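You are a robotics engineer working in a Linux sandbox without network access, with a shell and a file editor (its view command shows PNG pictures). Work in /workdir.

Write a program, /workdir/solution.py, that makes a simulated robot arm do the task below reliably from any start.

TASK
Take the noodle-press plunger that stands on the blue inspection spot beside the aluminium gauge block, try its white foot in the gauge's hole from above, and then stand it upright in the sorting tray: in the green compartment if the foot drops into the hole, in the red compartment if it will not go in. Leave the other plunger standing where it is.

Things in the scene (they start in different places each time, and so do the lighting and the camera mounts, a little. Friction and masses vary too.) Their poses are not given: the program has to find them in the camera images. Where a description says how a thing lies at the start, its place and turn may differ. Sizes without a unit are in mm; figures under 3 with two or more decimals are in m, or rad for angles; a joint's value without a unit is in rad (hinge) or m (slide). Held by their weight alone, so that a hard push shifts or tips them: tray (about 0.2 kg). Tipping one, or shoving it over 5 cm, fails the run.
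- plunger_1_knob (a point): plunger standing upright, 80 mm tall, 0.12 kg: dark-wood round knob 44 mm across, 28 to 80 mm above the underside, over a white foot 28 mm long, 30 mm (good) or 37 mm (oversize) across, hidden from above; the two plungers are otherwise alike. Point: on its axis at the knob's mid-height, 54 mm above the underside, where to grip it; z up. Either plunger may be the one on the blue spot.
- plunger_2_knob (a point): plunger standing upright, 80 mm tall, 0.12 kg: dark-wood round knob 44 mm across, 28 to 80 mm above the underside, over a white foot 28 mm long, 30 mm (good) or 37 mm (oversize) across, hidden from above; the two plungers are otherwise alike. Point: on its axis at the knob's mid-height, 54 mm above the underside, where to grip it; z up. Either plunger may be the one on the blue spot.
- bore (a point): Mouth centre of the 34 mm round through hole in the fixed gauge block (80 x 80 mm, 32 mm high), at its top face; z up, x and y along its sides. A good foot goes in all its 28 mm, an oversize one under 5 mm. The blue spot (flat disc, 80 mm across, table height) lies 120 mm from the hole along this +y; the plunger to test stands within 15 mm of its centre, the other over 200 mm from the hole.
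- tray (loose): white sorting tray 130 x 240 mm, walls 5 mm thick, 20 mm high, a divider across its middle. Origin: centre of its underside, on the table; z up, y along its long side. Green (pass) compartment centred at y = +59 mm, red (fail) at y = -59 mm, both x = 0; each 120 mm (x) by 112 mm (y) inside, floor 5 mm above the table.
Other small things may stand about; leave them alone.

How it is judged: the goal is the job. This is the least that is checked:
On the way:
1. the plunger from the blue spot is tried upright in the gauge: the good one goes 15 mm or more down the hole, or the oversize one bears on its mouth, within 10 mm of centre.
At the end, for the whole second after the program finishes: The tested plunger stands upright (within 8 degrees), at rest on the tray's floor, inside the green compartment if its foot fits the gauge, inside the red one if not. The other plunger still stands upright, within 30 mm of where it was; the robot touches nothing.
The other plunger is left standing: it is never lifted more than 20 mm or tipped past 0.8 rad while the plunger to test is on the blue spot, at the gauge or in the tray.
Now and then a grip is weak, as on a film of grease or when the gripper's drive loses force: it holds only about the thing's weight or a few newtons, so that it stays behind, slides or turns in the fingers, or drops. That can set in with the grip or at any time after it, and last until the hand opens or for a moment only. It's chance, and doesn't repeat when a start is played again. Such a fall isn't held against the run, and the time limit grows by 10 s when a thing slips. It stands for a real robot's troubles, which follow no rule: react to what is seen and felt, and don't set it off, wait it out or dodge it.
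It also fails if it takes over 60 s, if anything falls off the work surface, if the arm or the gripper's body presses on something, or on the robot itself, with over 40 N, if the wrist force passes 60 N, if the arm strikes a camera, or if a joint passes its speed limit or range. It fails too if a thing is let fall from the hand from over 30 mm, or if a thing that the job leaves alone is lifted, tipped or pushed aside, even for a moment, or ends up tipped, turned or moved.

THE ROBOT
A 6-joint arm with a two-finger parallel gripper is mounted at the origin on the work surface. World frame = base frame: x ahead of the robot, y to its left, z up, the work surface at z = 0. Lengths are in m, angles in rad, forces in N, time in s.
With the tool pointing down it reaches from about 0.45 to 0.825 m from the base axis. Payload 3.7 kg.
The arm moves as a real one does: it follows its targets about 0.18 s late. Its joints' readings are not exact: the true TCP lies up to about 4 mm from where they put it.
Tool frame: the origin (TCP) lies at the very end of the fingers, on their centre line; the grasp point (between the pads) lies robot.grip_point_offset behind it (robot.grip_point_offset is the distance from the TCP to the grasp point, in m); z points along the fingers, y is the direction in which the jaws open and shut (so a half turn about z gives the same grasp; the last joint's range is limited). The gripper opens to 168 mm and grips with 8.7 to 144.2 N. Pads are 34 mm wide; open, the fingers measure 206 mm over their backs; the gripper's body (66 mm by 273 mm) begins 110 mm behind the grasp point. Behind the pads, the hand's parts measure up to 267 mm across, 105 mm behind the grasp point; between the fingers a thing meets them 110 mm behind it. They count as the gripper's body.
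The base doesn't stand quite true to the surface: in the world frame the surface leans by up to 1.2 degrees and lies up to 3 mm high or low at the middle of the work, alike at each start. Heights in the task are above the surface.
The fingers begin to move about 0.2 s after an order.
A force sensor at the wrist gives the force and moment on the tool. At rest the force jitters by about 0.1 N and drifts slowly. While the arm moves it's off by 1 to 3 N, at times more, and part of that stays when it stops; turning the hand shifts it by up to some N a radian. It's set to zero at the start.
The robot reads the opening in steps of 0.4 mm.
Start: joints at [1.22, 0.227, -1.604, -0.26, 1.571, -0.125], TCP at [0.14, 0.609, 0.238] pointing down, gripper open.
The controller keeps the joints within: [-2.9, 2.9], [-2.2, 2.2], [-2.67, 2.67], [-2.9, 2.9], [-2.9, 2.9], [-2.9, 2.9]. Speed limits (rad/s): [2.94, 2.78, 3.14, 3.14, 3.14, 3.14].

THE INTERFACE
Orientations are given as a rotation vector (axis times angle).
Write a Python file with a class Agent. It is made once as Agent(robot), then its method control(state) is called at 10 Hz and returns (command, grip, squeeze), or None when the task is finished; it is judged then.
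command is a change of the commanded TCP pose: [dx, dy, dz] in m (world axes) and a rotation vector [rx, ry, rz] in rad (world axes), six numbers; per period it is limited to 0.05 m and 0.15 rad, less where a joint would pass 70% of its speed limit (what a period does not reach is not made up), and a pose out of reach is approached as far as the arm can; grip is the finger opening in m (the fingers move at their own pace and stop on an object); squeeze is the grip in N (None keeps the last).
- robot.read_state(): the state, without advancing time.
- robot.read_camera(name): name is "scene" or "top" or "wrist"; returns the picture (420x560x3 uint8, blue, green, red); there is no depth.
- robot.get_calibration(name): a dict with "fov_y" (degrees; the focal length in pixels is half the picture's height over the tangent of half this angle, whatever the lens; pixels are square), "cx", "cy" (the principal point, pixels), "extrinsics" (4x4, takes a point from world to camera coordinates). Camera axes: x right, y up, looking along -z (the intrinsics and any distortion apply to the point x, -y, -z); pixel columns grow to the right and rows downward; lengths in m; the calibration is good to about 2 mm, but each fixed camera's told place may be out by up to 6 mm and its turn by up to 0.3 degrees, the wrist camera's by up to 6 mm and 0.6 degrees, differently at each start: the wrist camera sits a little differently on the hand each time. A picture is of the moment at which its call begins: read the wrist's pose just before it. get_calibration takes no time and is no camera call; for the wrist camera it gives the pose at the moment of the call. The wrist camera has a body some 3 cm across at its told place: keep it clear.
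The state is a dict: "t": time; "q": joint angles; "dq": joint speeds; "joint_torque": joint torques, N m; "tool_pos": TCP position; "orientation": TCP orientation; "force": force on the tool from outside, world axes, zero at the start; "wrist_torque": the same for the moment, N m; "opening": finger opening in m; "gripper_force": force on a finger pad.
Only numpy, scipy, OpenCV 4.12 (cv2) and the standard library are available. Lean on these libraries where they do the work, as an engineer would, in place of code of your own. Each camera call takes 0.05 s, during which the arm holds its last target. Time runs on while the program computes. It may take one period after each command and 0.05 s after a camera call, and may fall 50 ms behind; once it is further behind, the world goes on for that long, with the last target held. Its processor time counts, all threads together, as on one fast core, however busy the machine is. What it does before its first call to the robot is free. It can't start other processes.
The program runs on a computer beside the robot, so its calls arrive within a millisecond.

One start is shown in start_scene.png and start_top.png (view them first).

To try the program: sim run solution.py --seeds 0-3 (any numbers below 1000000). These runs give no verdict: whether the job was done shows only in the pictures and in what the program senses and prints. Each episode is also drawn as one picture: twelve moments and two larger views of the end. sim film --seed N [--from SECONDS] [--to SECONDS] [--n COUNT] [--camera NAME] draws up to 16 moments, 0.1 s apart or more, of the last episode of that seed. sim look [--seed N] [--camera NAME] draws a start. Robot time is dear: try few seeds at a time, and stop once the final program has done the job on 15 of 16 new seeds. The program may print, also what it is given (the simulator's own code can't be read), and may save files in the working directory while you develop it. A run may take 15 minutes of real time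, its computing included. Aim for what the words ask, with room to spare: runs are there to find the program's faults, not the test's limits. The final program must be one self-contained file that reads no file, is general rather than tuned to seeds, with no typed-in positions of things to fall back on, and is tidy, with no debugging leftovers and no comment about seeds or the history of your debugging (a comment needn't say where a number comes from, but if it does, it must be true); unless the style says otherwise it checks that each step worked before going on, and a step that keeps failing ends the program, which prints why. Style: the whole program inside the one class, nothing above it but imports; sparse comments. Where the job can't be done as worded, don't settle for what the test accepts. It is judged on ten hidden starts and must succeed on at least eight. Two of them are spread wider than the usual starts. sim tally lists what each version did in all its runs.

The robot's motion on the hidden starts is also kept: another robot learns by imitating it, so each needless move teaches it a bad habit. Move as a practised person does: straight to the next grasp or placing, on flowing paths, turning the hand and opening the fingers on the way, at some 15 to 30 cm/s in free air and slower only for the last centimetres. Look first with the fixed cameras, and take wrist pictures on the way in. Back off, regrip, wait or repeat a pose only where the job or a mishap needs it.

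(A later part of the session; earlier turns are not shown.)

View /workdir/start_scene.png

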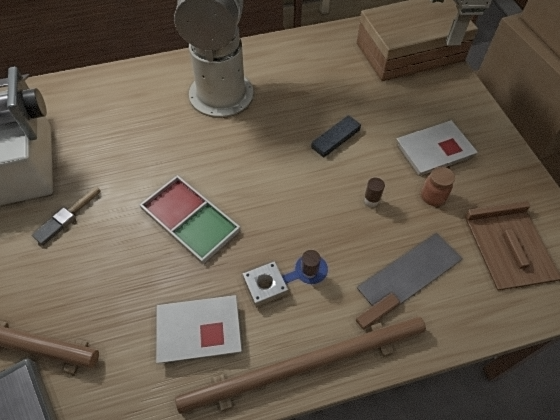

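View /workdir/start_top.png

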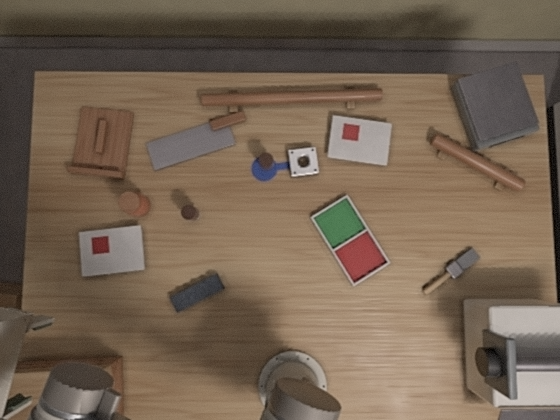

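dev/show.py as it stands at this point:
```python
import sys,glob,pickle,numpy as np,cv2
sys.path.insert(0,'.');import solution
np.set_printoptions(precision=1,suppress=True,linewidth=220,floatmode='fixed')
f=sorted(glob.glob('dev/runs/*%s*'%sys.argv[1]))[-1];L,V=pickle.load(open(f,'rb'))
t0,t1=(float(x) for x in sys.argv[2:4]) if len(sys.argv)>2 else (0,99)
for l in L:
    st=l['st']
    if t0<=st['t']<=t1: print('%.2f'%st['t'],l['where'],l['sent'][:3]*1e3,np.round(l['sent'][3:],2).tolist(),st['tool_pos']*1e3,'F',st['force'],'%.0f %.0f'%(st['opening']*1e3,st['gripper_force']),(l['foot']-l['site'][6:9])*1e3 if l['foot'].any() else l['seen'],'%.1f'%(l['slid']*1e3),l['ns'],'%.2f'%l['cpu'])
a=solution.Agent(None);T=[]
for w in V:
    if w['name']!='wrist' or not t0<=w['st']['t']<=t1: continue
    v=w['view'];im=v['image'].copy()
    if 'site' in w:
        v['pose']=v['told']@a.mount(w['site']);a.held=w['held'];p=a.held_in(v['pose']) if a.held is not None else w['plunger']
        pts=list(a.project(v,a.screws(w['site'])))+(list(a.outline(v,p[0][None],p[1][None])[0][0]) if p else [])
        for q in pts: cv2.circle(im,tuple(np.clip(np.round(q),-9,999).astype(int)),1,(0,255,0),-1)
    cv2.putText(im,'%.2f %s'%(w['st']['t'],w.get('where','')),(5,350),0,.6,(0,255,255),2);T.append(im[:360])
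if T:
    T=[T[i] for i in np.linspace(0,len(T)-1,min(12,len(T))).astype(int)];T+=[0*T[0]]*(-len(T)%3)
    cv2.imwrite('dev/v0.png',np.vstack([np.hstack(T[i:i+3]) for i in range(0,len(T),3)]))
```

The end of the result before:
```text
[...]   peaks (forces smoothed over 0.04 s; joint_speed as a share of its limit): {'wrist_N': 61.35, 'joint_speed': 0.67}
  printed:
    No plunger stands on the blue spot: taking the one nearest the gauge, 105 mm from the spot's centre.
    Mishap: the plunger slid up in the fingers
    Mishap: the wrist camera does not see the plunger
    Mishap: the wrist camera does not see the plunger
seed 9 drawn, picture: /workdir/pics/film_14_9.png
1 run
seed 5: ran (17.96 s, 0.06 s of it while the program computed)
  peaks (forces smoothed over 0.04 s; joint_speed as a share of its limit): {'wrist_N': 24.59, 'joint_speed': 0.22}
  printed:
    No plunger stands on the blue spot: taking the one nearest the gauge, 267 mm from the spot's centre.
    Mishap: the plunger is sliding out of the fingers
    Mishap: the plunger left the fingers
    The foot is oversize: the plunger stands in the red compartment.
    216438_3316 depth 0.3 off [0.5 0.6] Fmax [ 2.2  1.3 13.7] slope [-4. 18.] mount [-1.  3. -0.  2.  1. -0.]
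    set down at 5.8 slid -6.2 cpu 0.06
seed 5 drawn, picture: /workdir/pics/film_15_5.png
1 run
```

```bash
cd /workdir; sim film --seed 9 --from 7 --to 25.9 --n 16 --camera wrist; python3 dev/show.py 3316 4.5 12 | cut -c1-170
```

View /workdir/dev/v0.png

```text
picture: /workdir/pics/part_0_9.png
4.56 sort/try_in_gauge/carry/lift/move [645.9  30.0  42.5] [-0.24, 0.0] [646.3  30.4  41.2] F [ 1.2 -1.1  3.1] 43 22 [191.5 -96.5 -32.5] 0.0 7 0.04
4.71 sort/try_in_gauge/carry/lift/move [645.9  30.0  51.8] [-0.24, 0.0] [646.4  30.4  41.2] F [ 0.8 -1.0  4.7] 43 22 [191.5 -96.5 -32.5] 0.0 7 0.00
4.81 sort/try_in_gauge/carry/lift/move [645.9  30.0  61.7] [-0.24, 0.0] [645.5  30.4  41.3] F [ 1.9 -0.9 -0.9] 43 22 [190.5 -96.5 -32.4] 0.0 7 0.00
4.91 sort/try_in_gauge/carry/lift/move [645.9  30.0  72.4] [-0.24, 0.0] [643.5  30.6  44.5] F [ 0.5  0.1 -4.4] 43 22 [188.3 -96.3 -29.2] 0.0 7 0.00
5.01 sort/try_in_gauge/carry/lift/move [645.9  30.0  80.7] [-0.24, 0.0] [644.9  30.5  54.7] F [ 1.1 -0.1 -2.4] 43 22 [189.8 -96.4 -19.0] 0.0 7 0.00
5.11 sort/try_in_gauge/carry [642.9  31.5  86.0] [-0.24, 0.0] [646.3  30.4  66.7] F [ 2.0  0.5 -1.0] 43 22 [191.5 -96.5  -6.8] 0.0 7 0.02
5.26 sort/try_in_gauge/carry [631.0  37.5  88.3] [-0.24, 0.0] [647.1  30.3  79.9] F [ 2.7 -0.8  0.0] 43 22 [192.4 -96.6   6.4] 0.0 7 0.00
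5.36 sort/try_in_gauge/carry [618.1  44.0  88.6] [-0.24, 0.0] [644.9  30.7  83.9] F [ 3.4 -1.1 -1.2] 43 22 [190.2 -96.2  10.4] 0.0 7 0.00
5.46 recover/wait [618.1  44.0  88.6] [-0.24, 0.0] [637.0  34.0  86.0] F [ 2.5 -0.8 -1.6] 50 0 [163.4 -89.1 -14.0] -28.0 7 0.06
5.61 recover/wait [618.1  44.0  88.6] [-0.24, 0.0] [623.1  41.9  89.4] F [ 0.3 -0.0 -0.5] 52 0 [149.5 -81.3 -10.6] -28.0 7 0.00
5.71 recover/wait [618.1  44.0  88.6] [-0.24, 0.0] [620.5  43.9  90.8] F [ 1.5 -0.7  1.4] 52 0 [147.1 -79.2  -9.2] -28.0 7 0.00
5.81 recover/set_down/move [617.1  44.3  88.1] [-0.24, -0.01] [619.2  44.2  89.7] F [ 1.2 -1.4  0.2] 42 0 [145.6 -78.9 -10.3] -28.0 7 0.02
5.96 recover/let_go/wait [617.1  44.3  88.1] [-0.24, -0.01] [618.6  44.2  89.0] F [ 1.8 -0.8  0.8] 31 0 0 -28.0 7 0.00
6.06 recover/let_go/wait [617.1  44.3  88.1] [-0.24, -0.01] [617.8  44.4  87.9] F [ 2.0 -1.1 -0.1] 30 0 0 -28.0 7 0.00
6.16 recover/let_go/wait [617.1  44.3  88.1] [-0.24, -0.01] [616.7  44.7  87.4] F [ 1.2 -0.9 -0.2] 30 0 0 -28.0 7 0.00
6.26 recover/let_go/wait [617.1  44.3  88.1] [-0.24, -0.01] [617.1  44.8  88.2] F [ 1.4 -0.7 -0.1] 40 0 0 -28.0 7 0.00
6.36 recover/wait [617.1  44.3  88.1] [-0.24, -0.01] [617.4  44.7  88.6] F [ 1.4 -0.7  0.2] 55 0 0 -28.0 7 0.00
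6.46 recover/wait [617.1  44.3  88.1] [-0.24, -0.01] [617.3  44.7  88.5] F [ 1.6 -0.5 -0.2] 70 0 0 -28.0 7 0.00
6.56 sort/pick/move [620.2  42.8  91.2] [-0.25, -0.01] [617.3  44.7  88.5] F [ 1.4 -1.0  0.1] 77 0 1 -28.0 7 0.05
6.71 sort/pick/move [627.2  39.5  98.2] [-0.25, -0.01] [617.3  44.7  88.6] F [ 1.5 -0.8 -0.1] 78 0 1 -28.0 7 0.00
6.81 sort/pick/move [632.1  37.2 101.3] [-0.26, -0.0] [618.2  44.5  90.0] F [-0.0 -0.2 -1.0] 78 0 1 -28.0 7 0.00
6.91 sort/pick/move [638.3  34.1 100.4] [-0.26, -0.0] [623.6  42.4  95.5] F [ 1.5 -0.1 -0.5] 78 0 2 -28.0 7 0.03
7.06 sort/pick/move [639.0  33.9  93.0] [-0.26, -0.0] [631.6  38.2 101.6] F [ 1.1 -0.7  1.1] 78 0 2 -28.0 7 0.00
7.16 sort/pick/move [639.1  33.8  82.8] [-0.26, 0.0] [635.5  36.1 101.5] F [ 0.8 -1.3  1.2] 78 0 2 -28.0 7 0.00
7.26 sort/pick/move [639.1  33.8  66.3] [-0.26, 0.0] [638.0  34.7  96.9] F [ 1.9 -2.1  1.3] 78 0 3 -28.0 7 0.04
7.41 sort/pick/move [639.1  33.8  56.1] [-0.26, 0.0] [639.1  34.3  85.4] F [ 1.2 -1.7  0.9] 78 0 3 -28.0 7 0.00
7.51 sort/pick/move [639.1  33.8  48.0] [-0.26, 0.0] [640.0  34.3  76.1] F [ 2.1 -0.6  1.2] 78 0 3 -28.0 7 0.00
7.61 sort/pick/move [639.1  33.8  40.4] [-0.26, 0.0] [639.2  34.3  63.7] F [ 1.5 -1.9 -0.6] 78 0 4 -28.0 7 0.03
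7.76 sort/pick/wait [639.1  33.7  38.4] [-0.26, 0.0] [638.2  34.4  50.0] F [ 1.4 -0.5 -1.0] 78 0 4 -28.0 7 0.00
7.86 sort/pick/wait [639.1  33.7  38.0] [-0.26, 0.0] [639.2  34.3  45.4] F [ 1.7 -1.2 -0.2] 78 0 4 -28.0 7 0.00
7.96 sort/pick/wait [639.1  33.7  38.0] [-0.26, 0.0] [639.2  34.2  41.4] F [ 1.3 -0.6 -0.7] 78 0 4 -28.0 7 0.00
8.06 sort/pick/wait [639.1  33.7  38.0] [-0.26, 0.0] [639.1  34.2  39.4] F [ 1.7 -0.5 -0.2] 68 0 4 -28.0 7 0.00
8.16 sort/pick/wait [639.1  33.7  38.0] [-0.26, 0.0] [639.4  34.1  39.3] F [ 1.4 -0.6  0.2] 53 0 4 -28.0 7 0.00
8.26 sort/try_in_gauge/carry/lift/move [639.1  33.7  40.4] [-0.26, 0.0] [639.6  34.1  39.4] F [ 1.2 -0.6  0.4] 43 22 [185.2 -93.2 -34.5] 0.0 7 0.04
8.41 sort/try_in_gauge/carry/lift/move [639.1  33.7  49.7] [-0.26, 0.0] [639.7  34.1  39.4] F [ 0.4 -1.0  3.8] 43 22 [185.3 -93.2 -34.6] 0.0 7 0.00
8.51 sort/try_in_gauge/carry/lift/move [639.1  33.7  59.8] [-0.26, 0.0] [638.9  34.2  39.4] F [ 2.0 -0.8 -1.1] 43 22 [184.3 -93.1 -34.5] 0.0 7 0.00
8.61 sort/try_in_gauge/carry/lift/move [639.1  33.7  70.9] [-0.26, 0.0] [636.8  34.3  42.6] F [ 0.9 -0.2 -3.0] 43 22 [182.0 -93.0 -31.4] 0.0 7 0.00
8.71 sort/try_in_gauge/carry/lift/move [639.1  33.7  79.7] [-0.26, 0.0] [638.0  34.3  52.7] F [ 3.1 -1.6 -2.1] 43 22 [183.3 -93.1 -21.2] 0.0 7 0.00
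8.81 sort/try_in_gauge/carry [636.1  35.2  85.4] [-0.26, 0.0] [639.5  34.2  64.9] F [ 1.9 -0.1 -0.9] 43 22 [185.0 -93.2  -9.0] 0.0 7 0.03
8.96 sort/try_in_gauge/carry [624.2  41.3  88.3] [-0.26, 0.0] [640.3  34.1  78.8] F [ 2.0 -0.5  0.7] 43 22 [186.0 -93.2   5.0] 0.0 7 0.00
9.06 sort/try_in_gauge/carry [611.4  47.8  88.7] [-0.26, 0.0] [638.1  34.5  83.0] F [ 3.0 -1.7 -0.7] 43 22 [183.7 -92.9   9.2] 0.0 7 0.00
9.16 sort/try_in_gauge/carry [585.6  60.9  89.2] [-0.26, 0.0] [630.3  37.7  85.6] F [ 2.4 -1.5 -0.0] 43 22 [175.8 -89.6  11.8] 0.0 7 0.03
9.31 sort/try_in_gauge/carry [567.8  69.9  89.6] [-0.26, 0.0] [614.7  46.2  88.9] F [ 3.5 -1.5  0.2] 43 22 [160.2 -81.1  15.1] 0.0 7 0.00
9.41 sort/try_in_gauge/carry [549.9  78.9  89.9] [-0.26, 0.0] [598.8  54.0  88.6] F [ 1.9 -0.9 -3.1] 43 22 [144.2 -73.3  14.7] 0.0 7 0.00
9.51 sort/try_in_gauge/carry [523.2  92.5  90.4] [-0.26, 0.0] [579.8  63.7  89.2] F [ 0.9 -1.4 -1.4] 43 22 [125.2 -63.6  15.3] 0.0 7 0.03
9.66 sort/try_in_gauge/carry [505.3 101.5  90.8] [-0.26, 0.0] [556.2  76.5  91.3] F [ 3.0 -2.2  0.6] 43 22 [101.7 -50.8  17.5] 0.0 7 0.00
9.76 sort/try_in_gauge/carry [487.9 110.4  91.2] [-0.26, 0.0] [537.8  85.3  90.5] F [ 2.7 -1.5 -0.5] 43 22 [ 83.2 -42.0  16.7] 0.0 7 0.00
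9.86 sort/try_in_gauge/move [468.0 120.5  90.6] [-0.26, 0.0] [517.9  95.3  90.8] F [ 1.3 -0.7 -0.9] 43 22 [ 63.3 -32.0  17.0] 0.0 7 0.03
10.01 sort/try_in_gauge/move [459.7 124.7  89.2] [-0.26, 0.0] [494.6 107.9  92.7] F [ 1.7 -0.6  0.4] 43 22 [ 40.2 -19.4  18.9] 0.0 7 0.00
10.11 sort/try_in_gauge/move [455.3 126.9  87.6] [-0.26, 0.0] [480.0 115.0  91.9] F [ 1.8  0.5 -1.2] 43 22 [ 25.6 -12.3  18.0] 0.0 7 0.00
10.21 sort/try_in_gauge/move [454.8 127.2  86.0] [-0.26, 0.0] [467.6 121.3  91.2] F [-0.3 -0.3 -1.9] 43 22 [11.0 -5.0 11.1] -6.2 9 0.05
10.36 sort/try_in_gauge/move [455.3 127.0  86.3] [-0.26, 0.0] [458.6 126.2  89.5] F [ 0.3 -0.3 -1.1] 43 22 [ 2.0 -0.1  9.5] -6.2 9 0.00
10.46 sort/try_in_gauge/feel_down [455.7 126.7  86.9] [-0.26, 0.0] [456.5 127.0  87.9] F [ 0.8 -0.0 -1.5] 43 22 [-0.2  0.7  7.8] -6.2 9 0.00
10.56 sort/try_in_gauge/feel_down [456.4 126.4  86.8] [-0.26, 0.0] [455.8 127.0  87.0] F [ 1.3 -0.7 -1.6] 43 22 [-0.9  0.7  7.1] -6.2 11 0.03
10.71 sort/try_in_gauge/feel_down [456.6 126.3  85.5] [-0.26, 0.0] [455.7 127.0  86.9] F [ 1.4 -0.6 -1.3] 43 22 [-0.9  0.7  7.0] -6.2 11 0.00
10.81 sort/try_in_gauge/feel_down [456.7 126.3  83.5] [-0.26, 0.0] [455.7 127.0  86.8] F [ 1.7 -0.5 -1.4] 43 22 [-1.0  0.7  6.9] -6.2 11 0.00
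10.91 sort/try_in_gauge/feel_down [456.7 126.3  80.8] [-0.26, 0.0] [456.1 127.0  86.3] F [ 1.0 -0.9 -1.1] 43 22 [-0.6  0.8  6.5] -6.2 13 0.03
11.06 sort/try_in_gauge/feel_down [456.6 126.3  79.5] [-0.26, 0.0] [457.0 127.1  84.8] F [ 1.9 -0.9 -1.1] 43 22 [0.4 0.9 5.0] -6.2 13 0.00
11.16 sort/try_in_gauge/feel_down [456.6 126.3  78.3] [-0.26, 0.0] [457.5 127.1  83.3] F [ 2.1 -0.7 -1.1] 43 22 [0.9 0.9 3.5] -6.2 13 0.00
11.26 sort/try_in_gauge/feel_down [456.6 126.3  76.5] [-0.26, 0.0] [457.0 127.0  81.2] F [ 1.2 -0.6 -1.5] 43 22 [0.3 0.7 1.4] -6.2 15 0.03
11.41 sort/try_in_gauge/press [456.6 126.3  78.2] [-0.26, 0.0] [457.1 126.9  79.4] F [ 0.1 -0.7  5.5] 43 22 [ 0.5  0.6 -0.3] -6.2 15 0.00
11.51 sort/try_in_gauge/press [456.5 126.3  78.3] [-0.26, 0.0] [458.2 127.0  79.5] F [-1.1 -1.3 13.7] 43 22 [ 1.7  0.7 -0.3] -6.2 15 0.00
11.61 sort/try_in_gauge/press [456.3 126.2  78.4] [-0.26, 0.0] [458.3 127.0  79.5] F [-0.8 -1.0 13.4] 43 22 [ 1.9  0.7 -0.2] -6.2 17 0.03
11.76 sort/try_in_gauge/press [456.4 126.3  78.3] [-0.26, 0.0] [458.1 127.0  79.5] F [1.6 0.2 4.7] 43 22 [ 1.6  0.7 -0.2] -6.2 17 0.00
11.86 sort/try_in_gauge/press [456.4 126.3  78.2] [-0.26, 0.0] [457.8 126.9  79.5] F [ 2.0 -0.6  5.5] 43 22 [ 1.3  0.7 -0.2] -6.2 17 0.00
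11.96 sort/try_in_gauge/press [456.4 126.3  78.1] [-0.26, 0.0] [457.7 126.9  79.5] F [ 2.2 -0.6  5.3] 43 22 [ 1.2  0.7 -0.2] -6.2 19 0.04
```

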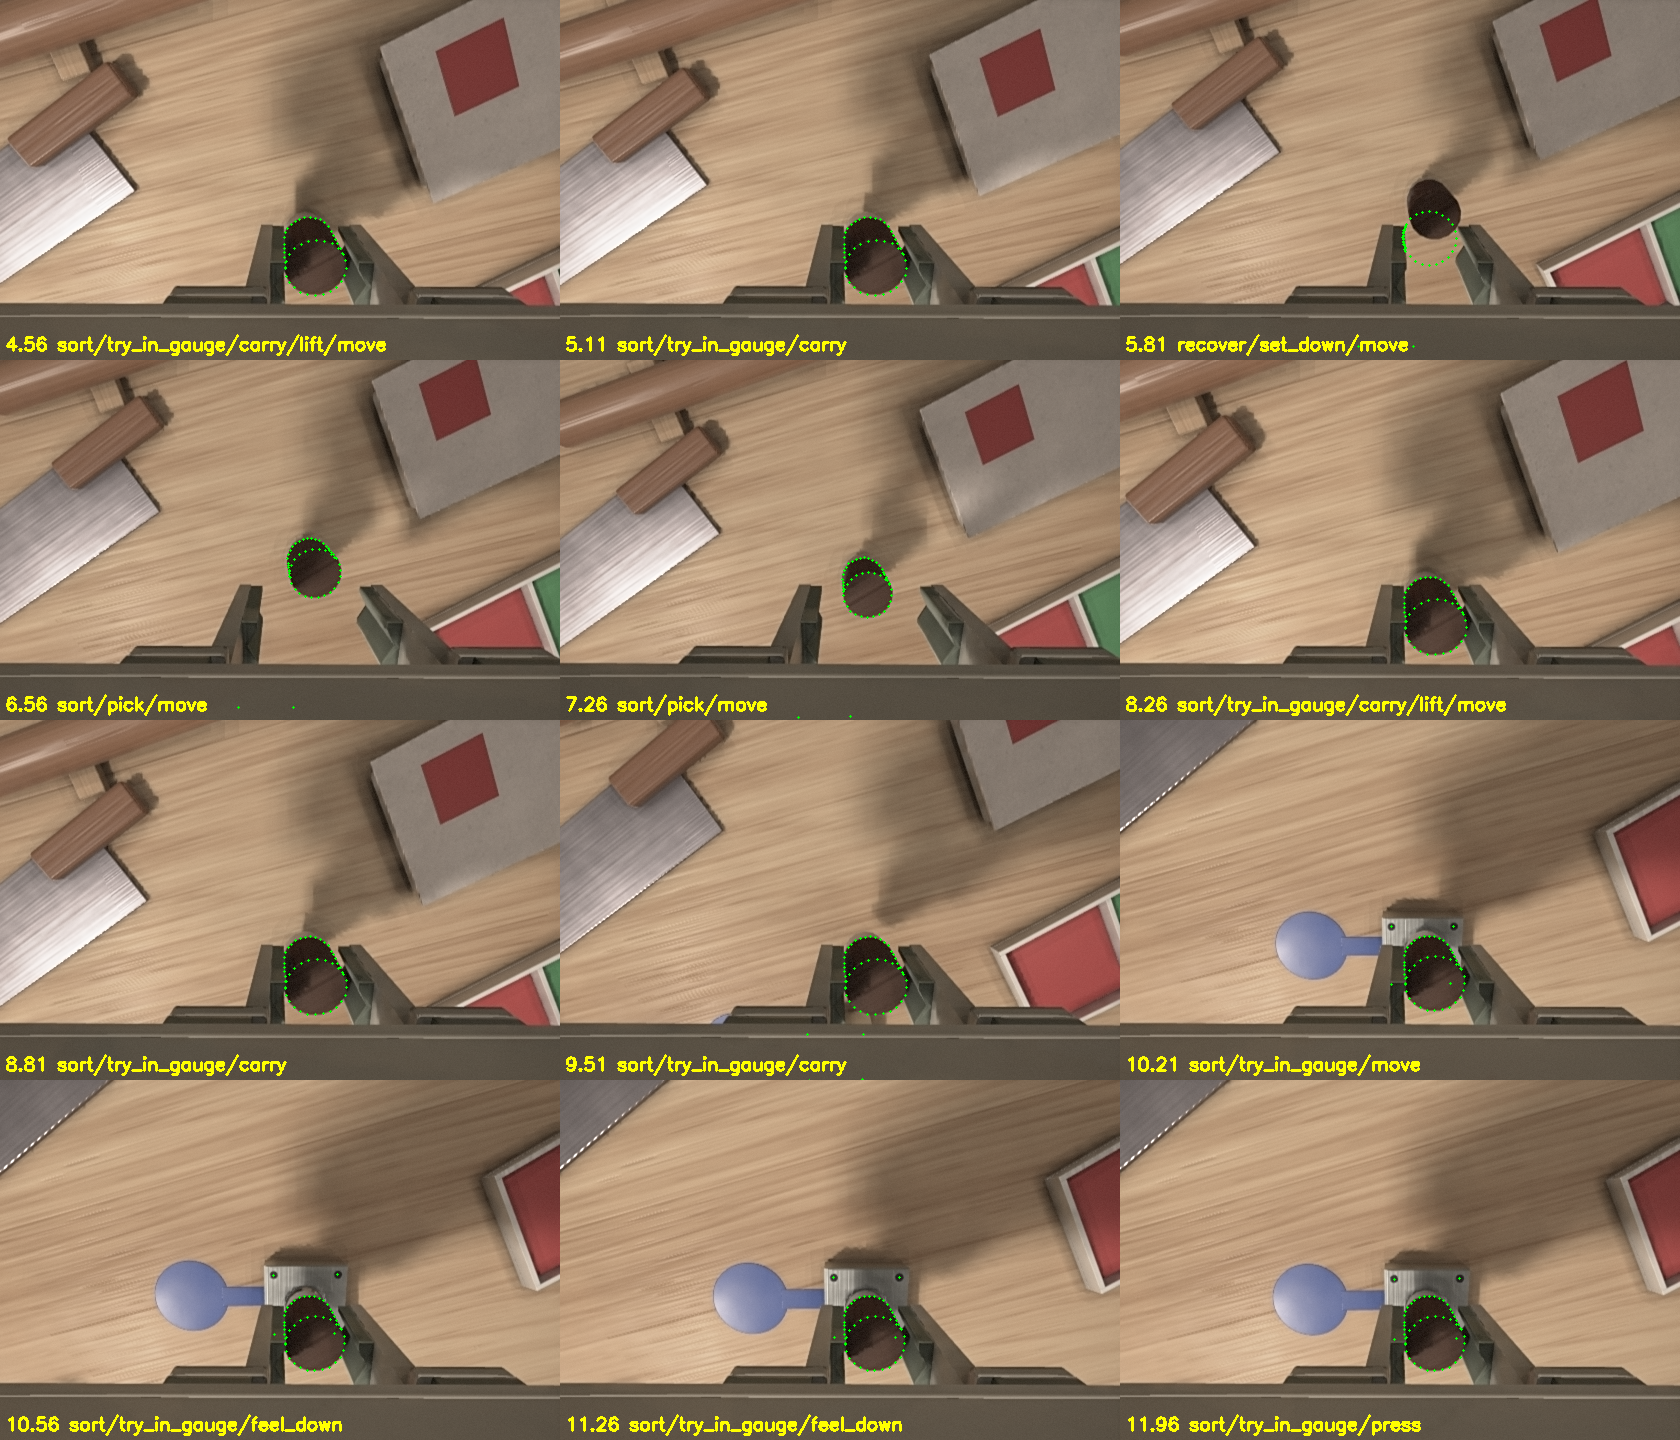

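View /workdir/pics/part_0_9.png

View /workdir/pics/film_14_9.png

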